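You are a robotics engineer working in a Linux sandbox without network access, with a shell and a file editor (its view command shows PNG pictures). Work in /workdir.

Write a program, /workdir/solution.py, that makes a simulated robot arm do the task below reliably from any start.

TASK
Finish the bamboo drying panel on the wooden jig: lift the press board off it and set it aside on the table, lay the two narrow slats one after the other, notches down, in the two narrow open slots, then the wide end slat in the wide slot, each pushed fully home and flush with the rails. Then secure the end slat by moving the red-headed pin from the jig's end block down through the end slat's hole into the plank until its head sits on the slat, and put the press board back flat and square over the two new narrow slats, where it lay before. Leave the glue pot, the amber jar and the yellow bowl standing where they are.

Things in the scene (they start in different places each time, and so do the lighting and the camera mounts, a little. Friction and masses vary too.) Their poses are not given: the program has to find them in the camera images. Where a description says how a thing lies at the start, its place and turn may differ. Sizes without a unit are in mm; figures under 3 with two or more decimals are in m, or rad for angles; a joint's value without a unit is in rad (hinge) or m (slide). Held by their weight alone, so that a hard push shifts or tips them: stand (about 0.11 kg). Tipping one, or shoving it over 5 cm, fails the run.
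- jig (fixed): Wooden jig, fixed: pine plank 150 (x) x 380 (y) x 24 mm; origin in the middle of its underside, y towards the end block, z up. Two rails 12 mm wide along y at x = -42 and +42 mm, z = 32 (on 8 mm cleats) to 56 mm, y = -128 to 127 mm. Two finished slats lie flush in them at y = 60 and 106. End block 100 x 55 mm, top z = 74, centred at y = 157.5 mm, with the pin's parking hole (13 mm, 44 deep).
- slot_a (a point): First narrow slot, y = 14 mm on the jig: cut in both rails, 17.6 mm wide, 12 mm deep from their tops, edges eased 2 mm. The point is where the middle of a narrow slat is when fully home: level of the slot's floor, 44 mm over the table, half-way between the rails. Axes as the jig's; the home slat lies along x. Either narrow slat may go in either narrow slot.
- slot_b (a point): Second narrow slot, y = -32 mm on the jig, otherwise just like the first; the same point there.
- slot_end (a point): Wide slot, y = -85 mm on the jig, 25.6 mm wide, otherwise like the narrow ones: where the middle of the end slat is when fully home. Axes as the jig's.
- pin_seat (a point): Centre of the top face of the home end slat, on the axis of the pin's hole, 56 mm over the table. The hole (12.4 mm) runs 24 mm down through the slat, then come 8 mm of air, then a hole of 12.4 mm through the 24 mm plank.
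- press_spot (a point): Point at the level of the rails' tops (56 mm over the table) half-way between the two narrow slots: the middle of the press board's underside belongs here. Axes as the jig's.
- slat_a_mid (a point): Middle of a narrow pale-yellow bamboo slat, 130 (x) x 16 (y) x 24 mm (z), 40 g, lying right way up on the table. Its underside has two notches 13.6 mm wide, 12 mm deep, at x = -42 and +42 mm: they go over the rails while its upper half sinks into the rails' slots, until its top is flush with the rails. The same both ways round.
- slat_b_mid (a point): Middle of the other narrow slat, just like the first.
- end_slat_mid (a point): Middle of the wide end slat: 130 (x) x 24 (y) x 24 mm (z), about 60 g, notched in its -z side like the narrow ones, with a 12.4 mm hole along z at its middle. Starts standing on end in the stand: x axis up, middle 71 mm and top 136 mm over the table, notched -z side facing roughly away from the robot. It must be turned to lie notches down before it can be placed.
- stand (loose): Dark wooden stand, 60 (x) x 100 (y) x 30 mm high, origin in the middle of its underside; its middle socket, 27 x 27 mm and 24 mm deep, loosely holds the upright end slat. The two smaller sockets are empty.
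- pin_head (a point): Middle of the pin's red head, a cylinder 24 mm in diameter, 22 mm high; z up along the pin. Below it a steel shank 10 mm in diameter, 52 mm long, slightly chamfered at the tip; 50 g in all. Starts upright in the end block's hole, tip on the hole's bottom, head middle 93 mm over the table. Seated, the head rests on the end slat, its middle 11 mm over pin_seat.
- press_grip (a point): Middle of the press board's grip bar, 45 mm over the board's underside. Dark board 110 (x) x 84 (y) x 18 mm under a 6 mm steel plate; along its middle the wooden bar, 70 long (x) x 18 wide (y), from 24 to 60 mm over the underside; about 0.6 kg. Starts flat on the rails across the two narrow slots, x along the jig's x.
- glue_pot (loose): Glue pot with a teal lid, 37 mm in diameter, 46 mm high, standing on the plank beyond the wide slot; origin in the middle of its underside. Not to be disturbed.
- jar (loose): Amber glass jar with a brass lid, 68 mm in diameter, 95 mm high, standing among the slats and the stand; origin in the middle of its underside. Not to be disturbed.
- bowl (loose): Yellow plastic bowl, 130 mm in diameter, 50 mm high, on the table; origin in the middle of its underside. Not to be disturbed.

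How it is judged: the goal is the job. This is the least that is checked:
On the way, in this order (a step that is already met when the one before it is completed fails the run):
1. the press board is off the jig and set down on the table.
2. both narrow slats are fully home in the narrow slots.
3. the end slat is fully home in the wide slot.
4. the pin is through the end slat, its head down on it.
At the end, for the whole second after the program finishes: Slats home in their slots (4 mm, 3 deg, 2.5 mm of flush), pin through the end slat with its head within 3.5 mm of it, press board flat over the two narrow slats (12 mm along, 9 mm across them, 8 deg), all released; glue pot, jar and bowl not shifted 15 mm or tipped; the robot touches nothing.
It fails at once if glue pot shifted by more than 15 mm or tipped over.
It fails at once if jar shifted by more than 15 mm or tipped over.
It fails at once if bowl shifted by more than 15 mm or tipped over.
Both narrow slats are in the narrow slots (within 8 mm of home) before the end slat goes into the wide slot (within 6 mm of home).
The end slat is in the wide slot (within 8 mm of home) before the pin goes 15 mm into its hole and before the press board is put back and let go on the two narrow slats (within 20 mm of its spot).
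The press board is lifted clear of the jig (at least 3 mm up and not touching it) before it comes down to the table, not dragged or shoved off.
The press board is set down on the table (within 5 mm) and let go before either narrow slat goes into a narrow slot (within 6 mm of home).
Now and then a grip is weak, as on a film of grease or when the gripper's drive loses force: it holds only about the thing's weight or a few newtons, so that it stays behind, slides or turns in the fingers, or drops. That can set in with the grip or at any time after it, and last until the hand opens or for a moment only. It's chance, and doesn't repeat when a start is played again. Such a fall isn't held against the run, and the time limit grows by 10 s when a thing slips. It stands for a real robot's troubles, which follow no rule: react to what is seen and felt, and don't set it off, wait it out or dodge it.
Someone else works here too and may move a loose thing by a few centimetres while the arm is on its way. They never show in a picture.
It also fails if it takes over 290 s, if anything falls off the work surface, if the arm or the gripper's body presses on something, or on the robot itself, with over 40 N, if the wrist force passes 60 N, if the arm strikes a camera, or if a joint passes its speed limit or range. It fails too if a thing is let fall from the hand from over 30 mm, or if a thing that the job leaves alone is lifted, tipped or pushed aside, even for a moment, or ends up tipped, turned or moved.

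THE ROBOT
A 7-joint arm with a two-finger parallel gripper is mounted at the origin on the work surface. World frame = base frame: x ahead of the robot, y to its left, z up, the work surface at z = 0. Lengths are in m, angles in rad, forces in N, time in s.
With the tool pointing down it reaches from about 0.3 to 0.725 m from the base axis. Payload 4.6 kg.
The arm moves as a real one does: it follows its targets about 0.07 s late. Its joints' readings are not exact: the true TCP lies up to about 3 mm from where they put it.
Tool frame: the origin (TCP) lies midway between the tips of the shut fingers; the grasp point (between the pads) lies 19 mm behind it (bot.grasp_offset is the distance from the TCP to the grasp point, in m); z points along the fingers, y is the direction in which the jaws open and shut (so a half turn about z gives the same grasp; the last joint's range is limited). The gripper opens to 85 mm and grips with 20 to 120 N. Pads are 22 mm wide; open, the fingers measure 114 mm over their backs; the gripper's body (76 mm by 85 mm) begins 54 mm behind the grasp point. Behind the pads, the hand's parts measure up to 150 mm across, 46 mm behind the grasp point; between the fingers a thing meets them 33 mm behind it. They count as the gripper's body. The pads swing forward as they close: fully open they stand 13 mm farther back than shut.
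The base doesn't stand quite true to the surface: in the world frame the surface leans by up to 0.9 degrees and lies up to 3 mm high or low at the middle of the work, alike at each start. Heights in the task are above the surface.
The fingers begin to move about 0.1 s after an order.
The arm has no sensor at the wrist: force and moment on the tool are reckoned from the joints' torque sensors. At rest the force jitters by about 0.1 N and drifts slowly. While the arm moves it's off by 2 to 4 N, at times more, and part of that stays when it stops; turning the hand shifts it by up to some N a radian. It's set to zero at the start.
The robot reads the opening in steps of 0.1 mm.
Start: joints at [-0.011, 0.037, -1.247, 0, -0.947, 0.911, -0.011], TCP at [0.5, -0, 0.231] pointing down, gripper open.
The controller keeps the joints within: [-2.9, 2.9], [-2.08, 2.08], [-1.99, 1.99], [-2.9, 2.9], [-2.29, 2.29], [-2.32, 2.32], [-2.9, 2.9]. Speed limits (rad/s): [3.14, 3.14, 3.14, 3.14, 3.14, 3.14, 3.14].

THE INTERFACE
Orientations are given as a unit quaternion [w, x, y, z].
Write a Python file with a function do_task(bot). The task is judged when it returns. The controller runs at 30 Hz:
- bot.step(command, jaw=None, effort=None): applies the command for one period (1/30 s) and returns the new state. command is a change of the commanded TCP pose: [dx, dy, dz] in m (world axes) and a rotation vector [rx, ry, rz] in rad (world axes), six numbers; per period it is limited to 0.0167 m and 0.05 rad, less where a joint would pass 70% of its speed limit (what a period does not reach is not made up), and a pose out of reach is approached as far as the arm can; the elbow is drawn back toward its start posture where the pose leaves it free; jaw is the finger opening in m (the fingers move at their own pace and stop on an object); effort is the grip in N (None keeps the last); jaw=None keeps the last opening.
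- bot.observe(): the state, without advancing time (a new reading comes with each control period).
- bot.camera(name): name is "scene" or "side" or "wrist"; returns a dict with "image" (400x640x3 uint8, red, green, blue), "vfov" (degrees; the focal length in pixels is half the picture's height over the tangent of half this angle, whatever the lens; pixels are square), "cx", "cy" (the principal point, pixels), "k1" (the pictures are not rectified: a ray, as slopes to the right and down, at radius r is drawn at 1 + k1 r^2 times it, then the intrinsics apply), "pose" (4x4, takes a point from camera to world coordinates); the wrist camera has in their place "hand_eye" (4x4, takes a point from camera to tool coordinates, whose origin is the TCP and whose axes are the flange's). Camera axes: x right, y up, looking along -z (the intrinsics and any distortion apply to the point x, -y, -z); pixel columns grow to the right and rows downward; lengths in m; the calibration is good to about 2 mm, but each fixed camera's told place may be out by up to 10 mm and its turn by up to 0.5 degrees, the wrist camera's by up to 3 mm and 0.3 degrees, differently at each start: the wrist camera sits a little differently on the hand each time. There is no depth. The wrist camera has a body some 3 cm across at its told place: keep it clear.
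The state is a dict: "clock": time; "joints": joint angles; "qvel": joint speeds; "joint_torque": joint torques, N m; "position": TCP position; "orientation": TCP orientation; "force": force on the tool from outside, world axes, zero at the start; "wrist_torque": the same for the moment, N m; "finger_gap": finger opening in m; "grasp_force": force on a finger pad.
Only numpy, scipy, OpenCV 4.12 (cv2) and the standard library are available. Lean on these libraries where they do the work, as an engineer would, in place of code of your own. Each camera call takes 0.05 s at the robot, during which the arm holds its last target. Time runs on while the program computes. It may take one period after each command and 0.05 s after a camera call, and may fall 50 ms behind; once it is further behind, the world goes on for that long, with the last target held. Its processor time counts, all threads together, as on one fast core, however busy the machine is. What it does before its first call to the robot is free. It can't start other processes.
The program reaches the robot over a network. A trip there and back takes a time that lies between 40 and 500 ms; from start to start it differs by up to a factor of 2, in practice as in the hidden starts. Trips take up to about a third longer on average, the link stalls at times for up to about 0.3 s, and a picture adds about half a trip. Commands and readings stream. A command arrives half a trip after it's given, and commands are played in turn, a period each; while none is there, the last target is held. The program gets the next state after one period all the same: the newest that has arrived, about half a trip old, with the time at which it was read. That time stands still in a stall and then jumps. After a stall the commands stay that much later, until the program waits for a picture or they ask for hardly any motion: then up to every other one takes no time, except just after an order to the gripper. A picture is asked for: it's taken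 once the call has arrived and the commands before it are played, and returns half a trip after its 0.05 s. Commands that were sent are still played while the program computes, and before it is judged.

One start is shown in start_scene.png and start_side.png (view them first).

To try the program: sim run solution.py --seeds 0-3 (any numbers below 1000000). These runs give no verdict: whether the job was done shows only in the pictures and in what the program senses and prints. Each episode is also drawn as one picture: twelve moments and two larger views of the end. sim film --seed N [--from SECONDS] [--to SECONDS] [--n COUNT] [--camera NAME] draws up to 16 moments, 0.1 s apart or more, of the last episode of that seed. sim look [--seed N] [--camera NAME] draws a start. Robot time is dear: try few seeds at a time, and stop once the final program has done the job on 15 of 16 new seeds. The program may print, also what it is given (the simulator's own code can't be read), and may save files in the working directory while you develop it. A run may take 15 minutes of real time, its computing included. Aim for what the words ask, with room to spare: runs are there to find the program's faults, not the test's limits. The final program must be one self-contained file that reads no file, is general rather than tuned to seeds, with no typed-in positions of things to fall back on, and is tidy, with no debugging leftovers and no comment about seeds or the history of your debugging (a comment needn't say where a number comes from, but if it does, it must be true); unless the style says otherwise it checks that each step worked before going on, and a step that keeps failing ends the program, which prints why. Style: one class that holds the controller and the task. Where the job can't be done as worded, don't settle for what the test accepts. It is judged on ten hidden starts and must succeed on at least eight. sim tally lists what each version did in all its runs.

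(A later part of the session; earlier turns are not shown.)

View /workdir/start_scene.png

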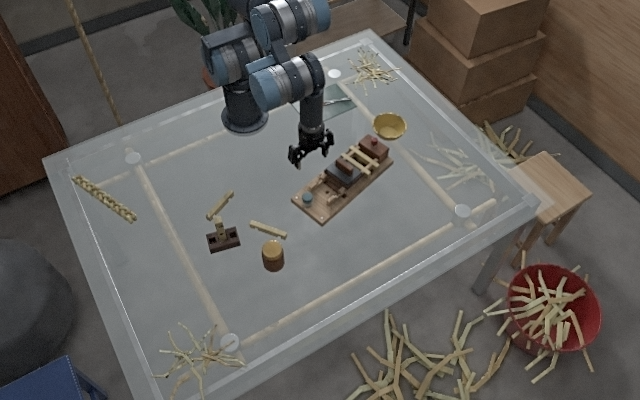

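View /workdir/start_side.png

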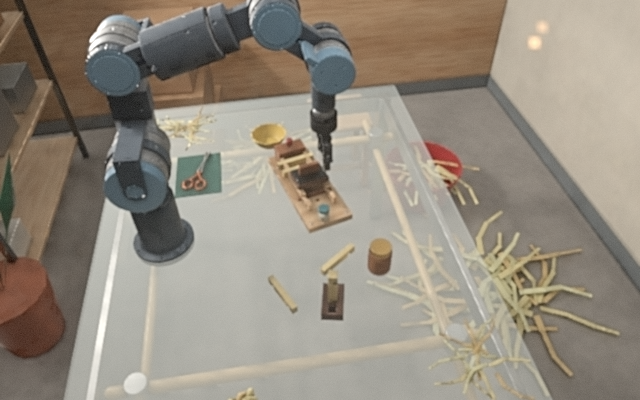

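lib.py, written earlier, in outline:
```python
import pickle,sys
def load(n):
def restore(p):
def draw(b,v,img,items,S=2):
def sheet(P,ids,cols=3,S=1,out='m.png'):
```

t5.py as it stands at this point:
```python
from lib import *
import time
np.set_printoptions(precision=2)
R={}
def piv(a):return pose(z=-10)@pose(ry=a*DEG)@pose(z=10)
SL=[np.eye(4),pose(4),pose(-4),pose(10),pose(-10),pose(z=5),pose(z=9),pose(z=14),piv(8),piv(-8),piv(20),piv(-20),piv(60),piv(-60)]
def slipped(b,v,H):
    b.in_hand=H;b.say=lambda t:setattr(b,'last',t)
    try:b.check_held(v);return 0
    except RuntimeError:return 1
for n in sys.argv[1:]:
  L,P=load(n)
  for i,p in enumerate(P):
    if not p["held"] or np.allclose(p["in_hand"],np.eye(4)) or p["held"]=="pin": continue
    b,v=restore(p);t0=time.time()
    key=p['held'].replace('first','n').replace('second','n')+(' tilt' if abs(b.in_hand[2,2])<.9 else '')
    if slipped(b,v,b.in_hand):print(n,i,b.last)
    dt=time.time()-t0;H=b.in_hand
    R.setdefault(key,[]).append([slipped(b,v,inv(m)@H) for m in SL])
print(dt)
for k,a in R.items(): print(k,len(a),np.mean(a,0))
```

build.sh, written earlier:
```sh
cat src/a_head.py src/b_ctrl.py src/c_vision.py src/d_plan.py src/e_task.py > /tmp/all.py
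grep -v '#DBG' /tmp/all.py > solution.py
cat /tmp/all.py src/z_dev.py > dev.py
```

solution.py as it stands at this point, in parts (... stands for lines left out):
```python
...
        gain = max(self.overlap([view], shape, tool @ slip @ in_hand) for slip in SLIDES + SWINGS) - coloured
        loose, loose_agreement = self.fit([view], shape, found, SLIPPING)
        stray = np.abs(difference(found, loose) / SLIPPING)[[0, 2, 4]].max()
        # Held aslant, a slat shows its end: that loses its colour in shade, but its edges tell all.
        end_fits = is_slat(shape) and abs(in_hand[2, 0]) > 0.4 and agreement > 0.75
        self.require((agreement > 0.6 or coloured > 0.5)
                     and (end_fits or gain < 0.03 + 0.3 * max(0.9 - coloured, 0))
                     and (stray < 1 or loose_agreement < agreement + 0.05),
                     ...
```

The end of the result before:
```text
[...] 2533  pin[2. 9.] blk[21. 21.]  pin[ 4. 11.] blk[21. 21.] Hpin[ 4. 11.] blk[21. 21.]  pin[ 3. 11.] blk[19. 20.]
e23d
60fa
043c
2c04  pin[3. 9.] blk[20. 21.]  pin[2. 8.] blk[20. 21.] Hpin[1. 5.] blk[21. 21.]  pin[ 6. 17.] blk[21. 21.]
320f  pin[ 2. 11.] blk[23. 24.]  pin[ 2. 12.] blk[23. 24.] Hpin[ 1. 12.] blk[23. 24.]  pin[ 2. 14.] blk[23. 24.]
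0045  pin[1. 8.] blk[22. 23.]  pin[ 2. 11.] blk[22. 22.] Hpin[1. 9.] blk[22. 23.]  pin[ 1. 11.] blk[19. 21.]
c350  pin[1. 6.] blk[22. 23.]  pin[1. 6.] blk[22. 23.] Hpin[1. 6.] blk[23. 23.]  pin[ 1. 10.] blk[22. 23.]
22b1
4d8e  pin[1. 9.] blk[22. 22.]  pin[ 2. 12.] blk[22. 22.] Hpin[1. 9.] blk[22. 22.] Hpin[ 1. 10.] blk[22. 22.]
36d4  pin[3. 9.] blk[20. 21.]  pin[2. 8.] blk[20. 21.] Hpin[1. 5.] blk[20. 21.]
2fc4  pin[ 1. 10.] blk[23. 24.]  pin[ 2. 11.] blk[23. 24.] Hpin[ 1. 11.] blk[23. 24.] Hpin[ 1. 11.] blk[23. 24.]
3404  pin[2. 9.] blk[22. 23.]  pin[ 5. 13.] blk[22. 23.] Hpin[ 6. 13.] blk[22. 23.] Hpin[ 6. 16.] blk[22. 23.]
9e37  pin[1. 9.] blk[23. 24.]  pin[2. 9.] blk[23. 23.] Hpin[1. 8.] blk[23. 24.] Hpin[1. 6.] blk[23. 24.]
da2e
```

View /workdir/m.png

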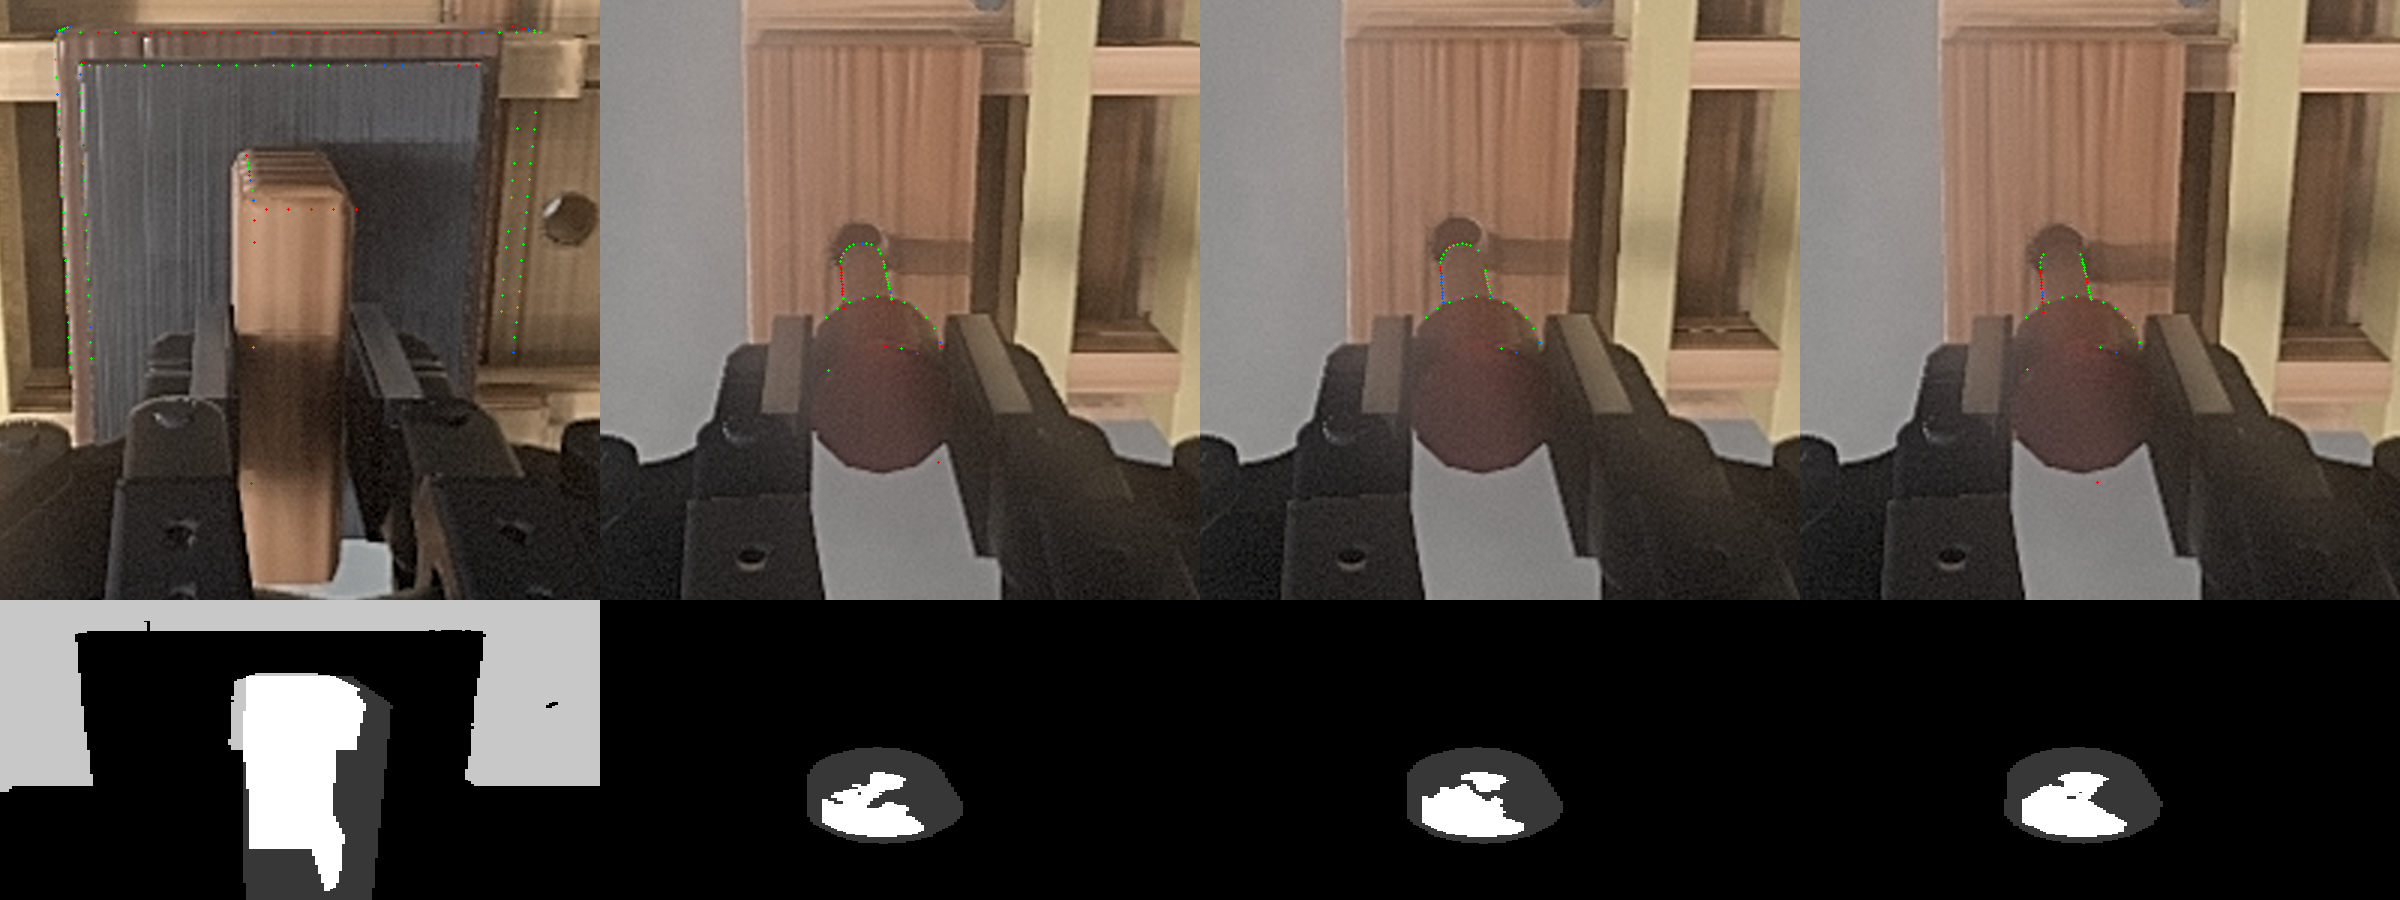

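```bash
cd /workdir && python3 - <<'E'
import glob
def sub(old,new):
    hits=[f for f in glob.glob('src/[a-e]_*.py') if old in open(f).read()]
    assert len(hits)==1,(old,hits)
    t=open(hits[0]).read(); assert t.count(old)==1,old
    open(hits[0],'w').write(t.replace(old,new))
sub('''        # Held aslant, a slat shows its end: that loses its colour in shade, but its edges tell all.
        end_fits = is_slat(shape) and abs(in_hand[2, 0]) > 0.4 and agreement > 0.75
''','''        # A slat may show the camera its end face: that loses its colour in shade, but its edges tell all.
        end_fits = is_slat(shape) and abs((inv(in_hand) @ self.hand_eye)[0, 3]) > 85 and agreement > 0.75
''')
E
sh build.sh; cat > t10.py <<'E'
from lib import *
np.set_printoptions(precision=2,linewidth=200)
D=[]
for n in 'c6d7 7f44 2533 2c04 320f 0045 c350 4d8e 36d4 2fc4 3404 9e37'.split():
  L,P=load(n)
  for i,p in enumerate(P):
    if p['held']=='pin' and not np.allclose(p['in_hand'],np.eye(4)): D.append((n,i,p,P[i-1] if not P[i-1]['held'] else None,P[i-2] if not P[i-1]['held'] else None))
def piv(a):return pose(z=-10)@pose(ry=a*DEG)@pose(z=10)
SL=[np.eye(4),pose(6),pose(-6),pose(12),pose(-12),piv(10),piv(-10),piv(25),piv(-25),piv(60),piv(-60)]
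hi=float(sys.argv[1]);COLOURS['red']=((-30,.12,.08),(hi,1,1))
S=[];M=[];off=[]
for n,i,p,q,r in D:
    b,v=restore(p);H=b.in_hand;row=[]
    for m in SL:
        b.in_hand=inv(m)@H;b.require=lambda c,t:0
        b.check_pin(v);f=b.held.pose
        row.append(b.fit([v],PIN,f,HELD/100,(2,))[1]+b.overlap([v],PIN,f))
        if len(row)==1: off.append(np.linalg.norm((b.in_hand-H)[:3,3]))
    S.append(row)
    for u in (q,r):
      if u:
        b,v=restore(u);t=b.things['pin'];f,a=b.fit([v],PIN,t.pose,*b.steady(t),b.others(t));M.append((round(a+b.overlap([v],PIN,f),2),n))
S=np.array(S)
print(hi,'held lowest',[(D[k][0],D[k][1],round(S[k,0],2)) for k in np.argsort(S[:,0])[:6]],'max change',np.round(max(off),1))
for th in(1.1,1.2):print('  alarms',th,(S<th).mean(0))
print('  parked lowest',sorted(M)[:5])
E
for h in 11 16 17.5 19; do python3 t10.py $h > o$h.txt & done; python3 t5.py 83d9 7f44 e23d 60fa 043c 2c04 320f 0045 c350 22b1 4d8e 36d4 2fc4 3404 9e37 da2e > o1.txt; wait; cat o11.txt o16.txt o17.5.txt o19.txt o1.txt | sed 's/np.float64//g;s/np.float32//g'
```

```text
  held pin 0.95 at [  -0.03   -0.63   -5.48 -180.      0.     -0.35]
  held pin 0.82 at [ -5.95   0.37   6.47 179.96   0.    -0.21]
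  held pin 0.64 at [   5.13   -0.32   -7.01 -179.96   -0.     -0.16]
  held pin 0.52 at [ -13.11   -0.34    6.5  -179.99   -0.     -0.03]
  held pin 0.27 at [ 11.23   0.9    5.   179.99  -0.    -0.03]
  held pin 0.72 at [ -0.23  -0.63  -4.01 179.32   0.    15.63]
  held pin 0.82 at [   0.03   -0.51   -2.45 -179.3     0.     15.63]
  held pin 0.80 at [ -1.41  -0.92  -5.85 175.73  -0.    38.95]
  held pin 0.76 at [  1.67   0.11  -5.95 175.73   0.   -38.93]
  held pin 0.61 at [  -2.22    0.25   -0.35 -155.89   -0.    -89.98]
  held pin 0.40 at [   1.55   -0.25    8.32 -155.95    0.02   89.85]
  held pin 0.97 at [  0.52  -0.79  -6.97 180.    -0.01   0.72]
  held pin 0.86 at [ -5.99   0.24   6.48 179.96  -0.     0.18]
  held pin 0.44 at [   6.71   -0.86   -6.98 -179.95    0.01   -0.53]
  held pin 0.51 at [-11.67  -0.59   2.02 180.    -0.     0.4 ]
  held pin 0.36 at [ 11.76   0.3    8.01 179.96  -0.     0.44]
  held pin 0.71 at [ -0.27  -0.69  -4.01 179.29  -0.    15.99]
  held pin 0.81 at [   1.1    -0.67   -4.13 -179.34    0.     15.26]
  held pin 0.82 at [  -0.72   -1.12   -7.01 -175.65    0.    -39.34]
  held pin 0.84 at [  1.77  -0.3   -5.99 175.8    0.   -38.56]
  held pin 0.62 at [  -1.78    0.07   -1.   -155.69   -0.    -90.32]
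  held pin 0.58 at [  0.7   -0.81  -0.96 156.13  -0.   -89.56]
  held pin 0.86 at [  0.58  -0.88  -6.96 179.99  -0.01   0.78]
  held pin 0.88 at [ -6.06   0.23   6.5  179.94  -0.     0.55]
  held pin 0.65 at [   5.46   -1.8    -6.98 -179.98    0.01   -0.74]
  held pin 0.62 at [  -9.51   -0.92    9.56 -179.99    0.01   -0.73]
  held pin 0.31 at [ 12.74   0.11  -0.97 179.97  -0.01   0.69]
  held pin 0.74 at [ -0.3   -0.71  -4.   179.26  -0.01  16.33]
  held pin 0.80 at [   1.12   -0.64   -4.13 -179.38    0.01   14.93]
  held pin 0.89 at [ -0.77  -1.13  -7.02 175.57  -0.01  39.66]
  held pin 0.85 at [  1.79  -0.32  -5.99 175.87  -0.   -38.23]
  held pin 0.64 at [  -1.78    0.02   -0.94 -155.52    0.01  -90.62]
  held pin 0.60 at [  2.97  -0.97  -6.17 156.21  -0.   -89.42]
  held pin 1.48 at [ -0.25   0.01  -6.96 179.93  -0.     0.35]
  held pin 1.32 at [ -5.3    0.62   1.97 180.    -0.01  -0.46]
  held pin 0.67 at [  4.95   0.05  -2.49 179.99   0.01   0.72]
  held pin 1.00 at [-12.15   0.49   1.99 179.99   0.    -0.07]
  held pin 0.43 at [  11.19   -1.3    -6.99 -179.97    0.     -0.22]
  held pin 1.05 at [  -0.75   -0.34   -7.08 -179.31   -0.    -15.75]
  held pin 1.23 at [   0.58   -0.47   -7.04 -179.28    0.     15.27]
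  held pin 1.08 at [  -2.21    0.06   -7.72 -175.73   -0.    -38.95]
  held pin 1.04 at [  -0.14   -0.39   -6.65 -175.74   -0.     38.94]
  held pin 1.04 at [  -2.53    0.31   -3.83 -155.91   -0.    -89.95]
  held pin 0.68 at [  1.91   0.28  -7.37 155.91   0.01 -89.95]
  held pin 1.51 at [ -0.23  -0.04  -6.91 179.85   0.     0.37]
  held pin 1.17 at [ -6.29   0.62   3.49 179.93  -0.01   0.15]
  held pin 0.65 at [  5.94  -0.18  -5.45 179.92   0.01   0.88]
  held pin 1.09 at [-10.33   0.67   9.55 179.9   -0.     0.41]
  held pin 0.35 at [ 11.57   0.5   -3.95 179.94   0.01   0.5 ]
  held pin 1.17 at [ -0.84  -0.55  -7.06 179.22  -0.01  16.12]
  held pin 1.14 at [ -0.48  -0.41  -5.32 179.35   0.01 -15.13]
  held pin 1.22 at [ -2.65  -0.62  -7.88 175.59  -0.03  39.27]
  held pin 0.97 at [ -0.12  -0.62  -6.61 175.76   0.02 -38.59]
  held pin 1.13 at [ -2.55   0.4   -3.72 155.7   -0.05  90.21]
  held pin 0.62 at [  2.21   0.71  -7.92 155.9    0.09 -89.76]
  held pin 1.56 at [ -0.21  -0.11  -6.86 179.81   0.01   0.51]
  held pin 1.35 at [ -4.12   0.31   3.58 179.82  -0.    -0.37]
  held pin 0.56 at [  5.84  -0.31  -2.41 179.83   0.     0.33]
  held pin 1.11 at [-10.19   0.46   9.59 179.83   0.     0.28]
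  held pin 0.36 at [ 10.79   0.11  -5.42 179.87   0.01   0.37]
  held pin 1.16 at [ -0.9   -0.53  -7.02 179.14  -0.02  16.14]
  held pin 1.08 at [  0.48  -0.5   -6.94 179.26   0.02 -15.09]
  held pin 1.28 at [ -2.7   -0.6   -7.86 175.51  -0.05  39.27]
  held pin 0.94 at [ -0.14   0.02  -6.57 175.66   0.06 -38.57]
  held pin 1.14 at [ -2.95   0.44  -2.86 155.58  -0.12  90.24]
  held pin 0.57 at [  2.2    1.17  -7.83 155.85   0.17 -89.7 ]
  held pin 1.63 at [ -0.17  -0.48  -6.93 179.98  -0.     0.24]
  held pin 1.26 at [ -5.55   0.47   1.98 179.91   0.01  -0.32]
  held pin 0.76 at [   5.78   -0.73   -7.   -179.91    0.01   -0.21]
  held pin 1.26 at [ -10.39    0.19    9.5  -180.     -0.      0.01]
  held pin 0.39 at [  12.06    0.15    0.5  -179.98    0.01    0.16]
  held pin 1.27 at [ -0.58  -0.09  -7.07 179.28  -0.    15.54]
  held pin 1.28 at [  0.43  -0.28  -7.03 179.29   0.   -15.78]
  held pin 1.15 at [ -2.59  -0.84  -7.9  175.73  -0.    38.94]
  held pin 1.31 at [ -0.07  -0.52  -6.7  175.74   0.   -38.92]
  held pin 1.17 at [  -2.46    0.06   -3.76 -155.9    -0.    -89.98]
  held pin 0.88 at [  1.4    0.14  -6.52 155.92   0.   -89.93]
  held pin 1.61 at [ -0.21  -0.44  -6.88 179.92   0.     0.27]
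  held pin 1.45 at [ -5.73   0.13   2.03 179.93   0.01  -0.11]
  held pin 0.73 at [  6.55  -1.28  -5.41 179.97  -0.     1.05]
  held pin 1.33 at [ -9.54   0.25   8.08 179.95   0.     0.4 ]
  held pin 0.27 at [  12.43   -0.57   -5.42 -179.95   -0.02   -0.3 ]
  held pin 1.10 at [ -0.86  -0.62  -7.04 179.23  -0.01  15.77]
  held pin 1.16 at [   0.3    -0.9    -6.92 -179.32   -0.     15.23]
  held pin 1.11 at [ -2.68  -0.92  -7.87 175.66  -0.01  39.18]
  held pin 1.00 at [  -0.22   -1.18   -6.54 -175.79    0.     38.66]
  held pin 1.11 at [ -2.52  -0.03  -3.7  155.8   -0.01  90.14]
  held pin 0.57 at [  2.54   0.4   -8.38 155.88   0.07 -89.86]
  held pin 1.59 at [ -0.23  -0.46  -6.83 179.91   0.     0.32]
  held pin 1.30 at [ -5.74  -0.03   2.09 179.91  -0.    -0.01]
  held pin 1.12 at [  3.28  -0.83  -6.88 179.91  -0.01   0.24]
  held pin 1.29 at [-10.43   0.22   9.62 179.89   0.     0.32]
  held pin 0.31 at [ 11.89  -0.22  -6.87 179.94   0.01   0.25]
  held pin 1.25 at [ -0.83  -0.48  -6.98 179.16  -0.02  15.68]
  held pin 1.06 at [  0.35  -0.76  -6.89 179.29   0.01 -15.36]
  held pin 1.08 at [ -2.71  -0.89  -7.82 175.6   -0.03  39.19]
  held pin 1.01 at [ -0.61  -1.09  -6.29 175.73   0.02 -38.66]
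  held pin 1.11 at [ -3.    -0.13  -2.87 155.75  -0.05  90.13]
  held pin 0.58 at [  2.49   0.53  -8.22 155.89   0.09 -89.8 ]
  held pin 1.71 at [  -0.19   -0.37   -6.93 -179.98   -0.     -0.54]
  held pin 1.45 at [  -5.75   -0.08    1.97 -179.98   -0.      0.13]
  held pin 0.72 at [  5.82  -0.74  -2.49 180.     0.     0.34]
  held pin 1.13 at [-10.71   0.33   9.49 180.    -0.    -0.08]
  held pin 0.55 at [   9.93   -0.65   -7.01 -179.97   -0.     -0.04]
  held pin 1.25 at [ -0.62  -0.52  -7.08 179.31   0.01  15.67]
  held pin 1.32 at [   0.58   -0.62   -7.07 -179.28   -0.     15.6 ]
  held pin 1.02 at [ -2.45  -0.8   -7.83 175.73  -0.    38.95]
  held pin 1.11 at [  -0.34   -1.     -6.57 -175.71    0.02   38.9 ]
  held pin 1.22 at [ -2.58   0.02  -3.92 155.88  -0.01  89.99]
  held pin 0.73 at [   2.79   -0.21   -7.41 -155.83    0.     90.09]
  held pin 1.65 at [  -0.23   -0.35   -6.87 -179.99   -0.     -0.57]
  held pin 1.44 at [  -5.8     0.02    2.03 -180.     -0.     -0.2 ]
  held pin 0.66 at [   6.08   -0.59   -6.93 -179.99   -0.01   -0.58]
  held pin 1.24 at [ -10.75    0.16    9.57 -179.99   -0.     -0.4 ]
  held pin 0.49 at [  10.57   -0.54   -6.94 -179.97   -0.     -0.58]
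  held pin 1.38 at [  -0.5    -0.3    -7.01 -179.28   -0.01  -15.99]
  held pin 1.23 at [   0.61   -0.68   -7.02 -179.34   -0.01   15.04]
  held pin 1.17 at [  -2.54   -0.85   -7.81 -175.61   -0.01  -39.47]
  held pin 1.10 at [  -0.41   -1.02   -6.45 -175.82    0.02   38.36]
  held pin 1.18 at [  -2.65   -0.04   -3.85 -155.63   -0.02  -90.41]
  held pin 0.71 at [  2.58   1.12  -8.52 156.03   0.05 -89.63]
  held pin 1.69 at [ -0.29  -0.37  -6.8  180.     0.01   0.69]
  held pin 1.48 at [  -4.5     0.12    3.58 -179.98   -0.      0.37]
  held pin 0.91 at [  3.94  -0.71  -6.88 180.    -0.     0.72]
  held pin 1.17 at [-10.77   0.12   9.64 180.     0.     0.54]
  held pin 0.37 at [  11.6    -0.52   -5.37 -179.99   -0.     -0.59]
  held pin 1.35 at [ -0.74  -0.58  -6.97 179.26   0.01  16.21]
  held pin 1.17 at [   0.49   -0.66   -6.93 -179.34   -0.01   15.03]
  held pin 1.21 at [  -2.58   -0.83   -7.76 -175.61   -0.01  -39.5 ]
  held pin 1.06 at [  -0.41   -0.92   -6.4  -175.84    0.01   38.36]
  held pin 1.15 at [  -2.69   -0.05   -3.78 -155.62   -0.01  -90.44]
  held pin 0.64 at [  2.45   0.71  -8.16 156.11   0.02 -89.58]
  held pin 1.64 at [ -0.12  -0.43  -6.91 179.98  -0.     0.31]
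  held pin 1.29 at [  -3.61    0.23    1.99 -180.     -0.      0.53]
  held pin 0.73 at [   4.46   -1.07   -2.49 -179.95    0.01   -0.32]
  held pin 1.27 at [-10.28   1.2    9.47 179.95   0.01  -0.13]
  held pin 0.47 at [  11.83   -0.7    -5.49 -179.98   -0.     -0.08]
  held pin 1.04 at [ -0.56  -0.55  -7.05 179.3   -0.    15.72]
  held pin 1.15 at [  0.78  -0.31  -7.1  179.31   0.   -15.72]
  held pin 1.31 at [ -2.36  -0.77  -7.79 175.73  -0.    38.95]
  held pin 1.02 at [ -0.4    1.17  -6.51 175.72   0.   -38.96]
  held pin 1.19 at [ -2.39   0.21  -3.63 155.88  -0.01  89.99]
  held pin 0.75 at [  2.65   0.37  -8.67 155.86   0.01 -90.01]
  held pin 1.60 at [ -0.16  -0.4   -6.83 179.96  -0.     0.38]
  held pin 1.22 at [ -4.18   0.18   3.57 179.95   0.02  -0.53]
  held pin 0.67 at [  6.74  -1.11  -5.39 179.94  -0.     1.16]
  held pin 1.22 at [-10.36   0.57   9.59 179.96  -0.     0.25]
  held pin 0.39 at [  10.08   -1.68   -3.9  -180.      0.     -0.43]
  held pin 1.13 at [ -0.63  -0.55  -6.97 179.24  -0.01  16.01]
  held pin 1.21 at [ -0.28  -1.49  -6.75 179.35   0.   -15.19]
  held pin 1.20 at [ -2.45  -0.82  -7.74 175.65  -0.01  39.24]
  held pin 1.00 at [ -0.29  -1.29  -6.47 175.8   -0.   -38.66]
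  held pin 1.06 at [ -2.46   0.08  -3.54 155.74  -0.02  90.22]
  held pin 0.48 at [  2.04   0.01  -6.08 155.91   0.05 -89.83]
  held pin 1.56 at [ -0.17  -0.42  -6.76 179.94  -0.     0.42]
  held pin 1.30 at [ -4.21   0.18   3.64 179.96   0.01  -0.49]
  held pin 0.61 at [  7.07  -1.18  -5.3  179.95  -0.01   0.72]
  held pin 1.06 at [-11.84   0.45   6.68 179.9   -0.     0.44]
  held pin 0.30 at [ 11.8   -1.22  -6.82 180.     0.     0.45]
  held pin 1.14 at [ -0.74  -0.58  -6.9  179.19  -0.02  16.21]
  held pin 1.06 at [   0.43   -1.06   -6.84 -179.33    0.     15.07]
  held pin 1.19 at [ -3.25  -0.75  -6.53 175.62  -0.02  39.3 ]
  held pin 1.01 at [ -0.28  -1.28  -6.4  175.79   0.   -38.59]
  held pin 1.13 at [ -2.92   0.18  -2.69 155.61  -0.05  90.36]
  held pin 0.57 at [  2.87   0.84  -8.78 155.92   0.08 -89.74]
  held pin 1.60 at [ -0.03  -0.43  -6.92 179.98  -0.01   0.47]
  held pin 1.34 at [ -4.12   0.16   3.49 179.97   0.    -0.48]
  held pin 0.82 at [   5.36   -0.4    -7.02 -179.94    0.     -0.03]
  held pin 1.22 at [-10.15   0.68   9.5  179.94  -0.    -0.12]
  held pin 0.45 at [  11.93   -0.36    2.01 -179.99   -0.     -0.13]
  held pin 1.24 at [ -0.36  -0.64  -7.02 179.3   -0.    15.64]
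  held pin 1.36 at [  0.92  -0.26  -7.12 179.31   0.   -15.71]
  held pin 1.16 at [ -2.22  -0.88  -7.72 175.73  -0.    38.95]
  held pin 1.34 at [   0.25   -0.69   -6.81 -175.73    0.01   38.9 ]
  held pin 1.06 at [  -2.31    0.01   -3.48 -155.89   -0.    -89.99]
  held pin 0.80 at [   2.72   -0.18   -7.21 -155.82    0.     90.1 ]
  held pin 1.60 at [  0.05  -0.48  -6.84 179.94  -0.01   0.68]
  held pin 1.26 at [ -3.52  -0.08   2.06 179.93  -0.02  -0.26]
  held pin 0.84 at [  6.89  -1.41  -5.39 179.97  -0.02   1.33]
  held pin 1.17 at [-10.2    0.22   9.58 179.96  -0.01   0.37]
  held pin 0.49 at [ 11.34  -0.53  -6.93 179.99  -0.     0.46]
  held pin 1.20 at [ -0.44  -0.64  -6.96 179.24  -0.01  15.99]
  held pin 1.12 at [   0.83   -0.85   -7.   -179.32    0.     15.04]
  held pin 1.19 at [ -2.33  -0.91  -7.69 175.61  -0.01  39.4 ]
  held pin 0.98 at [   0.18   -1.04   -6.72 -175.84    0.01   38.46]
  held pin 1.02 at [ -2.79  -0.13  -2.64 155.65  -0.02  90.38]
  held pin 0.53 at [  2.32   0.6   -6.56 155.96   0.07 -89.69]
  held pin 1.57 at [  0.03  -0.49  -6.77 179.89  -0.02   0.77]
  held pin 1.37 at [ -3.47  -0.02   2.15 179.92   0.01  -0.08]
  held pin 0.58 at [  5.63  -0.84  -0.84 179.93  -0.03   0.76]
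  held pin 1.09 at [-11.85  -0.36   6.66 179.91  -0.01   0.63]
  held pin 0.36 at [ 11.6   -0.39  -5.34 179.96  -0.     0.72]
  held pin 1.22 at [ -0.52  -0.7   -6.9  179.19  -0.02  16.19]
  held pin 1.12 at [  0.75  -0.79  -6.91 179.33   0.   -14.91]
  held pin 1.22 at [ -2.39  -0.9   -7.65 175.53  -0.03  39.6 ]
  held pin 1.06 at [ -0.03  -0.97  -6.53 175.83   0.   -38.28]
  held pin 0.99 at [ -2.85  -0.1   -2.55 155.51  -0.06  90.54]
  held pin 0.58 at [  2.83   0.54  -7.21 156.1    0.07 -89.44]
  held pin 1.73 at [  0.15  -0.18  -0.96 179.98   0.     0.21]
  held pin 1.25 at [ -5.97   0.82   9.46 179.94   0.01  -0.26]
  held pin 1.08 at [   6.34   -0.56   -5.5  -180.     -0.     -0.17]
  held pin 0.36 at [ -13.81    0.12    9.49 -180.     -0.      0.  ]
  held pin 0.77 at [  10.95   -0.13   -7.01 -179.99    0.      0.04]
  held pin 1.16 at [ -0.71  -0.3   -1.07 179.28  -0.    15.9 ]
  held pin 1.26 at [   1.24   -0.91   -7.15 -179.31    0.     15.64]
  held pin 0.92 at [ -1.11  -0.7   -4.2  175.73  -0.    38.95]
  held pin 1.23 at [   1.41   -0.6    -2.84 -175.72    0.     38.95]
  held pin 1.35 at [  -2.67    0.47    3.38 -155.87   -0.    -90.  ]
  held pin 0.93 at [   3.55   -0.83  -10.08 -155.83    0.01   90.07]
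  held pin 1.75 at [  0.14  -0.17  -0.93 179.97  -0.     0.14]
  held pin 1.43 at [ -6.02   0.58   9.48 179.97   0.01   0.  ]
  held pin 0.99 at [  6.54  -0.43   2.04 179.92   0.     0.41]
  held pin 1.27 at [ -9.71   0.68  15.54 179.95  -0.     0.11]
  held pin 0.55 at [  12.25   -0.45    0.56 -179.99   -0.02   -0.29]
  held pin 1.29 at [  -0.81   -0.4    -0.95 -179.28   -0.    -16.  ]
  held pin 1.27 at [   0.66   -0.65   -0.95 -179.31   -0.01   15.21]
  held pin 1.04 at [ -5.    -0.36   2.14 175.67  -0.01  39.15]
  held pin 1.08 at [  1.91  -1.02  -0.94 175.77   0.01 -38.71]
  held pin 1.11 at [ -6.76  -0.13  11.28 155.74  -0.02  90.21]
  held pin 0.61 at [  9.84  -0.21  -8.81 155.84   0.07 -89.89]
  held pin 1.73 at [  0.1   -0.2   -0.91 179.97  -0.     0.3 ]
  held pin 1.50 at [ -5.93   0.34   9.51 179.97   0.01  -0.1 ]
  held pin 1.08 at [  4.41  -0.71  -0.93 179.99  -0.     0.4 ]
  held pin 1.21 at [ -9.61   0.54  15.56 179.94   0.    -0.  ]
  held pin 0.49 at [ 12.21  -0.81  -0.93 179.97   0.     0.14]
  held pin 1.22 at [ -0.8   -0.29  -0.93 179.3   -0.    15.76]
  held pin 1.17 at [   0.76   -0.66   -0.96 -179.3    -0.     15.37]
  held pin 0.97 at [ -5.07  -0.32   2.15 175.68  -0.01  39.08]
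  held pin 0.72 at [  6.18  -0.6   -2.86 175.74   0.   -38.81]
  held pin 1.25 at [ -7.16   1.19  10.74 155.72  -0.05  90.15]
  held pin 0.60 at [  8.73   0.54  -5.5  155.81   0.07 -89.97]
  held pin 1.41 at [   0.23   -0.16   -6.96 -179.99    0.      0.1 ]
< truncated lines 233-1472 >
...8.95]
  held pin 1.29 at [   1.41   -0.6    -2.84 -175.72    0.     38.95]
  held pin 1.32 at [  -2.67    0.47    3.38 -155.87   -0.    -90.  ]
  held pin 0.88 at [   2.91   -1.22    6.01 -155.84    0.02   90.02]
  held pin 1.82 at [  0.14  -0.17  -0.93 179.97  -0.     0.14]
  held pin 1.54 at [ -4.26   0.39  11.01 179.93   0.02  -0.82]
  held pin 1.06 at [  6.54  -0.43   2.04 179.92   0.     0.41]
  held pin 1.10 at [ -9.71   0.68  15.54 179.95  -0.     0.11]
  held pin 0.61 at [  12.25   -0.45    0.56 -179.99   -0.02   -0.29]
  held pin 1.21 at [  -0.81   -0.4    -0.95 -179.28   -0.    -16.  ]
  held pin 1.34 at [   0.66   -0.65   -0.95 -179.31   -0.01   15.21]
  held pin 0.95 at [ -3.59  -0.23  14.8  175.66  -0.01  39.16]
  held pin 1.12 at [  1.91  -1.02  -0.94 175.77   0.01 -38.71]
  held pin 1.15 at [ -6.76  -0.13  11.28 155.74  -0.02  90.21]
  held pin 0.67 at [  9.84  -0.21  -8.81 155.84   0.07 -89.89]
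  held pin 1.81 at [  0.1   -0.2   -0.91 179.97  -0.     0.3 ]
  held pin 1.38 at [ -5.93   0.34   9.51 179.97   0.01  -0.1 ]
  held pin 1.10 at [  4.41  -0.71  -0.93 179.99  -0.     0.4 ]
  held pin 1.02 at [ -9.61   0.54  15.56 179.94   0.    -0.  ]
  held pin 0.55 at [ 12.21  -0.81  -0.93 179.97   0.     0.14]
  held pin 1.17 at [ -1.73  -0.11   0.41 179.25  -0.01  16.  ]
  held pin 1.26 at [   0.74   -0.65   -0.96 -179.31   -0.     15.39]
  held pin 1.02 at [ -3.54  -0.22  14.86 175.68  -0.01  39.09]
  held pin 0.75 at [  6.18  -0.6   -2.86 175.74   0.   -38.81]
  held pin 1.22 at [ -7.16   1.19  10.74 155.72  -0.05  90.15]
  held pin 0.67 at [  8.73   0.54  -5.5  155.81   0.07 -89.97]
  held pin 1.46 at [   0.23   -0.16   -6.96 -179.99    0.      0.1 ]
  held pin 0.95 at [  -5.77   -1.45    3.51 -179.92   -0.     -0.19]
  held pin 0.77 at [  6.06   0.06  -1.01 179.98   0.     0.03]
  held pin 0.66 at [ -10.61   -1.24    8.   -179.95   -0.      0.12]
  held pin 0.62 at [ 12.42   1.3   -5.51 179.97   0.    -0.06]
  held pin 0.91 at [  -0.41   -0.66   -7.03 -179.29   -0.    -15.68]
  held pin 1.30 at [  0.62   0.67  -7.06 179.27   0.   -15.71]
  held pin 0.79 at [ -2.01  -0.76   4.37 175.73  -0.    38.95]
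  held pin 1.33 at [  0.38   0.77  -6.88 175.7    0.01 -38.93]
  held pin 1.38 at [  -2.75   -0.05   -2.73 -155.92   -0.02  -89.89]
  held pin 1.21 at [  1.5   -0.19  -3.59 155.89   0.01 -89.95]
  held pin 1.68 at [  -0.18   -0.39   -6.94 -179.98   -0.     -0.29]
  held pin 1.25 at [  -5.45   -0.9     3.49 -179.93   -0.      0.11]
  held pin 0.94 at [   6.05   -1.64   -7.01 -179.94   -0.     -0.17]
  held pin 0.71 at [ -10.78   -2.12    9.5  -179.91   -0.      0.08]
  held pin 0.65 at [  11.04   -2.05    3.5  -179.91   -0.     -0.1 ]
  held pin 1.08 at [  -1.31   -0.64   -5.69 -179.26   -0.01  -15.66]
  held pin 1.47 at [  -0.19   -1.81   -6.92 -179.22    0.01   15.61]
  held pin 0.98 at [  -2.24   -1.03   -7.74 -175.64   -0.03  -38.97]
  held pin 1.42 at [  -1.18   -2.39   -6.15 -175.62    0.04   38.93]
  held pin 1.22 at [  -2.91   -0.56   -3.02 -155.86   -0.06  -89.92]
  held pin 1.09 at [   3.3    -2.4    -8.23 -155.75    0.07   90.06]
  held pin 1.70 at [  -0.12   -0.32   -6.91 -179.99   -0.     -0.26]
  held pin 1.46 at [ -3.76   0.19   1.98 179.97   0.02  -0.63]
  held pin 0.90 at [   4.43   -0.94   -3.98 -179.99    0.     -0.41]
  held pin 1.18 at [-10.33   0.68   9.52 179.97   0.01   0.15]
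  held pin 0.54 at [ 12.18  -1.01  -5.48 180.     0.01   0.22]
  held pin 1.19 at [ -0.45  -0.63  -7.02 179.29   0.    15.9 ]
  held pin 1.34 at [  0.83  -0.7   -7.09 179.33   0.   -15.5 ]
  held pin 1.08 at [  -3.03   -0.76   -6.6  -175.69   -0.    -39.15]
  held pin 1.13 at [  -0.23   -1.34   -6.58 -175.76    0.01   38.69]
  held pin 1.21 at [  -2.36    0.17   -3.54 -155.8    -0.01  -90.14]
  held pin 0.75 at [  2.39   0.83  -6.79 155.86   0.06 -89.92]
  held pin 1.30 at [  0.09  -0.39  -6.9  180.     0.     0.07]
  held pin 1.37 at [  -6.73    0.22    3.56 -179.99   -0.     -0.93]
  held pin 0.54 at [  6.72  -0.82  -6.97 179.99   0.01   0.08]
  held pin 1.25 at [-10.3    0.55   9.5  179.98   0.    -0.39]
  held pin 0.39 at [ 13.46  -0.76  -5.45 179.99  -0.     0.22]
  held pin 1.31 at [ -0.53  -0.54  -7.03 179.28   0.    15.72]
  held pin 1.03 at [ -0.35  -0.13  -5.37 179.33   0.01 -15.51]
  held pin 1.01 at [ -2.36  -0.82  -7.76 175.69   0.    39.09]
  held pin 0.98 at [ -0.03  -0.19  -6.68 175.76   0.01 -38.77]
  held pin 1.32 at [ -2.44   0.45  -3.66 155.81  -0.01  90.11]
  held pin 0.64 at [  2.22  -0.24  -6.37 155.93   0.01 -89.9 ]
  held pin 0.97 at [   0.14    0.13   -6.97 -179.99    0.     -0.01]
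  held pin 0.60 at [ -6.7    1.37   7.98 180.     0.    -0.03]
  held pin 0.45 at [   6.92   -0.04   -7.   -180.      0.     -0.01]
  held pin 0.60 at [-11.44   0.38   6.49 179.99  -0.    -0.03]
  held pin 0.35 at [  11.52    0.04   -7.   -180.     -0.      0.01]
  held pin 0.71 at [ -0.6    0.57  -2.57 179.31  -0.    15.61]
  held pin 0.80 at [   1.4    -0.07   -7.19 -179.31   -0.     15.69]
  held pin 0.70 at [ -2.02  -0.15   4.38 175.73  -0.    38.95]
  held pin 0.70 at [   1.19    0.18   -7.25 -175.74    0.     38.94]
  held pin 0.96 at [  -2.41    0.02   -3.62 -155.89   -0.    -89.99]
  held pin 0.77 at [   2.06   -0.14   -6.01 -155.95    0.     89.88]
  held pin 1.53 at [   0.23   -0.64   -6.94 -179.91   -0.      0.02]
  held pin 1.22 at [  -4.72   -0.63    1.99 -179.97   -0.     -0.09]
  held pin 0.98 at [   5.43   -0.79    0.49 -179.97   -0.      0.13]
  held pin 1.03 at [  -9.98   -0.11    9.51 -179.95   -0.     -0.08]
  held pin 0.81 at [  12.91   -1.16   -7.   -179.98    0.     -0.03]
  held pin 1.09 at [  -0.31   -0.7    -7.02 -179.28   -0.01  -15.63]
  held pin 1.48 at [   0.77   -1.04   -7.09 -179.27    0.     15.66]
  held pin 0.91 at [ -1.34  -0.52   3.15 175.73  -0.    38.96]
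  held pin 1.48 at [ -0.21  -1.49  -6.6  175.71   0.01 -38.98]
  held pin 1.43 at [ -2.76   0.2   -2.85 155.87  -0.    90.02]
  held pin 1.08 at [   2.25   -0.48   -5.01 -155.84    0.     90.07]
  held pin 1.77 at [ -0.11   0.22  -6.95 179.86   0.01   0.18]
  held pin 1.20 at [  -5.68   -1.29    5.02 -179.96   -0.      0.23]
  held pin 0.88 at [  6.24  -0.42  -6.97 179.98  -0.    -0.01]
  held pin 0.98 at [  -9.55   -1.05    8.02 -179.94   -0.      0.19]
  held pin 0.65 at [  12.18   -1.37    2.01 -179.91   -0.01    0.17]
  held pin 1.23 at [  -0.25   -0.81   -7.   -179.28   -0.01  -15.51]
  held pin 1.35 at [   0.83   -0.9    -7.06 -179.28    0.01   15.75]
  held pin 0.79 at [  -0.94   -0.79    1.87 -175.73   -0.01  -38.85]
  held pin 1.48 at [  -0.77   -2.02   -6.34 -175.63    0.01   39.18]
  held pin 1.31 at [  -2.36   -0.04   -3.53 -155.96   -0.03  -89.81]
  held pin 1.14 at [   1.38   -1.34   -4.9  -155.87    0.03   89.96]
  held pin 1.66 at [ -0.01   0.35  -6.93 179.71   0.     0.19]
  held pin 1.42 at [ -3.81   1.08   2.   179.81   0.01  -0.77]
  held pin 0.87 at [  5.03   0.01  -6.96 179.85  -0.     0.16]
  held pin 1.20 at [-10.36   1.22   9.53 179.77   0.01   0.05]
  held pin 0.52 at [ 12.44   0.27  -5.45 179.85   0.01   0.17]
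  held pin 1.30 at [ -0.35  -0.64  -6.99 179.19  -0.01  15.81]
  held pin 1.22 at [  0.82  -0.81  -7.01 179.26   0.02 -15.33]
  held pin 1.18 at [ -2.18  -0.61  -7.66 175.56  -0.04  39.08]
  held pin 1.13 at [  0.11  -0.28  -6.69 175.65   0.05 -38.73]
  held pin 1.17 at [ -2.78   0.2   -2.78 155.7   -0.1   90.08]
  held pin 0.78 at [  3.59   1.27 -10.22 155.72   0.2  -89.87]
  held pin 1.40 at [  0.06  -0.22  -6.86 179.73   0.01   0.14]
  held pin 1.39 at [ -6.55   0.35   3.54 179.76   0.01   0.21]
  held pin 0.43 at [  5.93  -0.25  -0.93 179.73   0.     0.14]
  held pin 1.24 at [-10.52   0.5    9.57 179.75   0.     0.16]
  held pin 0.37 at [ 12.48   0.27  -6.93 179.73   0.01   0.18]
  held pin 1.39 at [ -0.4   -0.43  -6.97 179.02  -0.04  15.6 ]
  held pin 1.04 at [  0.79  -0.05  -7.02 179.06   0.04 -15.47]
  held pin 0.74 at [ -2.06   0.78  -6.09 175.44  -0.09  39.07]
  held pin 0.90 at [  2.66  -0.18  -7.87 175.51   0.1  -38.74]
  held pin 1.29 at [ -2.47   0.45  -3.65 155.59  -0.21  90.03]
  held pin 0.65 at [  3.38   0.42  -9.54 155.8    0.22 -89.68]
  held pin 1.40 at [   0.21   -0.56   -6.93 -179.98    0.     -0.08]
  held pin 1.08 at [  -6.15    0.      3.48 -179.99   -0.      0.09]
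  held pin 0.60 at [   6.03   -0.13   -5.5  -180.     -0.      0.03]
  held pin 0.90 at [  -9.98    0.38    9.51 -179.99   -0.     -0.13]
  held pin 0.34 at [  13.05   -0.68   -5.49 -179.99    0.     -0.04]
  held pin 1.12 at [ -0.29  -0.17  -7.   179.27  -0.01  15.69]
  held pin 1.08 at [   1.06   -0.51   -7.12 -179.31    0.     15.64]
  held pin 0.88 at [ -1.49  -0.85   3.09 175.73  -0.    38.96]
  held pin 0.84 at [   1.99   -0.27   -7.61 -175.74    0.     38.94]
  held pin 1.36 at [ -2.28   0.12  -3.47 155.88  -0.01  90.  ]
  held pin 0.85 at [  2.35   0.22  -6.64 155.86   0.   -90.04]
  held pin 1.64 at [  0.08  -0.29  -6.89 179.96  -0.     0.39]
  held pin 1.49 at [ -3.78   0.41   3.52 179.96   0.01  -0.45]
  held pin 0.84 at [  6.66  -0.57  -6.96 179.99   0.     0.06]
  held pin 0.97 at [ -10.2    -1.06    9.54 -179.98   -0.      0.01]
  held pin 0.59 at [  13.01   -2.38   -6.97 -179.95   -0.      0.09]
  held pin 1.16 at [  -0.32   -0.9    -6.97 -179.25   -0.01  -15.83]
  held pin 1.16 at [   0.76   -1.25   -7.02 -179.31   -0.     15.69]
  held pin 0.69 at [ -0.41  -0.6   -5.36 175.75   0.    38.9 ]
  held pin 1.08 at [   0.61   -0.85   -6.95 -175.72   -0.     39.01]
  held pin 1.20 at [ -2.21   0.21  -3.28 155.93  -0.    89.92]
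  held pin 0.83 at [   2.84   -1.2    -7.44 -155.77    0.     90.19]
  held pin 1.70 at [  0.2   -0.31  -6.86 179.9   -0.01   0.61]
  held pin 1.45 at [ -5.84   0.68   3.5  179.87   0.02  -0.27]
  held pin 0.98 at [  5.53  -0.95  -6.93 179.99  -0.02   0.62]
  held pin 1.24 at [ -9.96   0.75   9.56 179.9    0.     0.21]
  held pin 0.48 at [ 13.12  -0.71  -6.93 179.97   0.01   0.25]
  held pin 1.23 at [ -0.41  -0.8   -6.95 179.22  -0.01  16.23]
  held pin 1.28 at [  1.1   -0.61  -7.09 179.28   0.01 -15.49]
  held pin 1.29 at [ -2.23  -0.94  -7.66 175.62  -0.02  39.16]
  held pin 1.12 at [  0.58  -1.17  -6.89 175.76   0.01 -38.68]
  held pin 1.26 at [ -2.65   0.3   -2.51 155.68  -0.07  90.21]
  held pin 0.74 at [  2.93   0.75  -9.03 155.83   0.11 -89.86]
  held pin 1.23 at [  0.25  -0.53  -6.83 179.87  -0.01   0.29]
  held pin 1.37 at [ -6.12  -0.02   3.57 179.88  -0.     0.3 ]
  held pin 0.50 at [  6.08  -0.93  -6.91 179.86  -0.01   0.35]
  held pin 1.21 at [-10.02   0.72   9.59 179.86  -0.     0.3 ]
  held pin 0.27 at [ 12.56  -0.77  -6.92 179.87  -0.01   0.23]
  held pin 1.54 at [ -0.44  -0.69  -6.94 179.17  -0.02  16.01]
  held pin 0.95 at [  1.05  -0.51  -7.06 179.22   0.01 -15.37]
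  held pin 1.21 at [ -2.32  -0.9   -7.67 175.55  -0.05  39.22]
  held pin 0.84 at [  1.26  -0.66  -7.18 175.69   0.04 -38.6 ]
  held pin 1.18 at [ -2.71   0.19  -2.49 155.64  -0.1   90.2 ]
  held pin 0.54 at [  3.2   -0.29  -9.28 155.95   0.09 -89.67]
  held pin 1.64 at [ -0.1   -0.08  -6.94 179.99  -0.     0.07]
  held pin 1.19 at [ -6.29   0.2    3.51 179.99   0.     0.04]
  held pin 0.79 at [  6.49  -0.26  -3.99 179.95   0.     0.04]
  held pin 0.90 at [ -9.89   0.52   9.49 179.97  -0.    -0.01]
  held pin 0.63 at [  12.5    -0.43   -6.99 -179.99   -0.     -0.01]
  held pin 1.04 at [  -0.57   -0.62   -7.06 -179.29   -0.    -15.8 ]
  held pin 1.41 at [   0.83   -0.3    -7.1  -179.3     0.     15.55]
  held pin 0.87 at [ -1.16  -0.29   1.76 175.73  -0.    38.96]
  held pin 1.42 at [  0.03   0.68  -6.73 175.7    0.01 -38.93]
  held pin 1.35 at [  -2.29    0.36   -3.44 -155.91   -0.01  -89.95]
  held pin 1.10 at [   1.74   -0.32   -5.59 -155.89    0.01   89.97]
  held pin 1.70 at [ -0.13   0.23  -6.93 179.86  -0.     0.34]
  held pin 1.22 at [ -5.76   1.34   3.47 179.91   0.    -0.34]
  held pin 0.79 at [  6.16  -0.56  -6.97 179.98  -0.     0.1 ]
  held pin 0.85 at [ -10.59   -1.16    9.53 -179.98   -0.      0.05]
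  held pin 0.57 at [  12.11   -2.08   -6.97 -179.95    0.     -0.2 ]
  held pin 1.07 at [ -2.32  -0.39  -4.35 179.31  -0.    15.77]
  held pin 1.37 at [   0.36   -1.17   -6.98 -179.29   -0.     15.5 ]
  held pin 0.77 at [ -1.79  -0.46   2.99 175.7   -0.01  38.96]
  held pin 1.29 at [ -0.04  -0.54  -6.67 175.74   0.   -38.94]
  held pin 1.35 at [ -2.79   0.42  -2.75 155.89  -0.02  89.95]
  held pin 1.00 at [  2.58   0.14  -8.39 155.84   0.04 -89.98]
  held pin 1.68 at [ -0.09   0.23  -6.92 179.76  -0.     0.52]
  held pin 1.45 at [ -5.19   0.92   6.51 179.8    0.    -0.57]
  held pin 0.85 at [  5.6   -0.04  -6.96 179.88  -0.     0.37]
  held pin 1.13 at [-10.14   1.24   9.54 179.8   -0.     0.19]
  held pin 0.47 at [ 10.94   0.19   2.04 179.85   0.     0.27]
  held pin 1.20 at [ -0.65  -0.49  -7.02 179.16  -0.02  16.16]
  held pin 1.33 at [  0.73  -0.18  -7.02 179.23   0.02 -15.36]
  held pin 0.96 at [ -2.46  -0.62  -7.8  175.55  -0.05  39.16]
  held pin 1.21 at [ -0.09  -0.55  -6.62 175.68   0.04 -38.69]
  held pin 1.35 at [ -2.81   0.65  -2.77 155.64  -0.12  90.16]
  held pin 0.77 at [  2.86   1.26  -9.02 155.77   0.18 -89.81]
  held pin 1.24 at [ -0.13  -0.04  -6.87 179.77  -0.     0.64]
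  held pin 1.29 at [ -6.04  -0.23   3.55 179.8   -0.     0.49]
  held pin 0.36 at [  6.28  -0.4   -3.93 179.77  -0.     0.46]
  held pin 1.12 at [-10.08   0.58   9.57 179.78  -0.     0.46]
  held pin 0.18 at [ 15.09   0.22  -0.92 179.79   0.01   0.46]
  held pin 1.25 at [ -0.73  -0.42  -7.01 179.05  -0.03  16.27]
  held pin 1.00 at [  0.59   0.02  -6.99 179.15   0.03 -15.2 ]
  held pin 1.07 at [ -2.54  -0.59  -7.8  175.43  -0.08  39.34]
  held pin 0.90 at [ -0.1    0.26  -6.6  175.62   0.07 -38.49]
  held pin 1.27 at [ -2.93   0.49  -2.77 155.56  -0.17  90.21]
  held pin 0.52 at [  1.93   0.31  -7.36 155.93   0.16 -89.55]
19.0 held lowest [('36d4', 47, (0.97)), ('3404', 43, (1.23)), ('9e37', 43, (1.24)), ('c6d7', 11, (1.29)), ('4d8e', 43, (1.3)), ('c6d7', 9, (1.35))] max change 6.0
  alarms 1.1 [0.03 0.08 0.95 0.5  1.   0.26 0.16 0.74 0.32 0.13 0.95]
  alarms 1.2 [0.03 0.16 1.   0.76 1.   0.47 0.29 0.89 0.68 0.34 0.97]
  parked lowest [((1.51), '2c04'), ((1.51), '36d4'), ((1.55), '2c04'), ((1.55), '3404'), ((1.56), '2533')]
7f44 14   held first slat 0.93 0.93 gain 0.032 loose 0.96 0.6 moved [ 0.05  0.08 -0.11 -0.01  0.19 -0.01] at [ 0.05 -0.08 -3.89] gap 15.3 29
7f44 17   held first slat 0.96 0.93 gain 0.034 loose 0.96 0.4 moved [ 0.06 -0.07 -0.1  -0.01  0.17  0.06] at [ 0.06  0.07 -3.9 ] gap 15.4 29
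0.03318309783935547
press board 53 [0.   0.45 0.77 1.   1.   0.36 0.79 0.96 0.98 0.92 0.85 0.75 1.   1.  ]
n slat 89 [0.02 0.36 0.75 0.98 1.   0.11 0.61 0.96 0.62 0.53 0.98 0.9  0.98 1.  ]
end slat tilt 34 [0.   0.82 0.18 0.85 1.   0.21 0.76 1.   0.97 0.91 0.94 1.   0.97 1.  ]
end slat 35 [0.   0.57 0.6  1.   1.   0.23 0.94 0.97 0.34 1.   1.   1.   1.   1.  ]
n slat tilt 4 [0.   1.   0.5  1.   1.   0.25 0.75 1.   0.   0.75 1.   1.   1.   1.  ]
```

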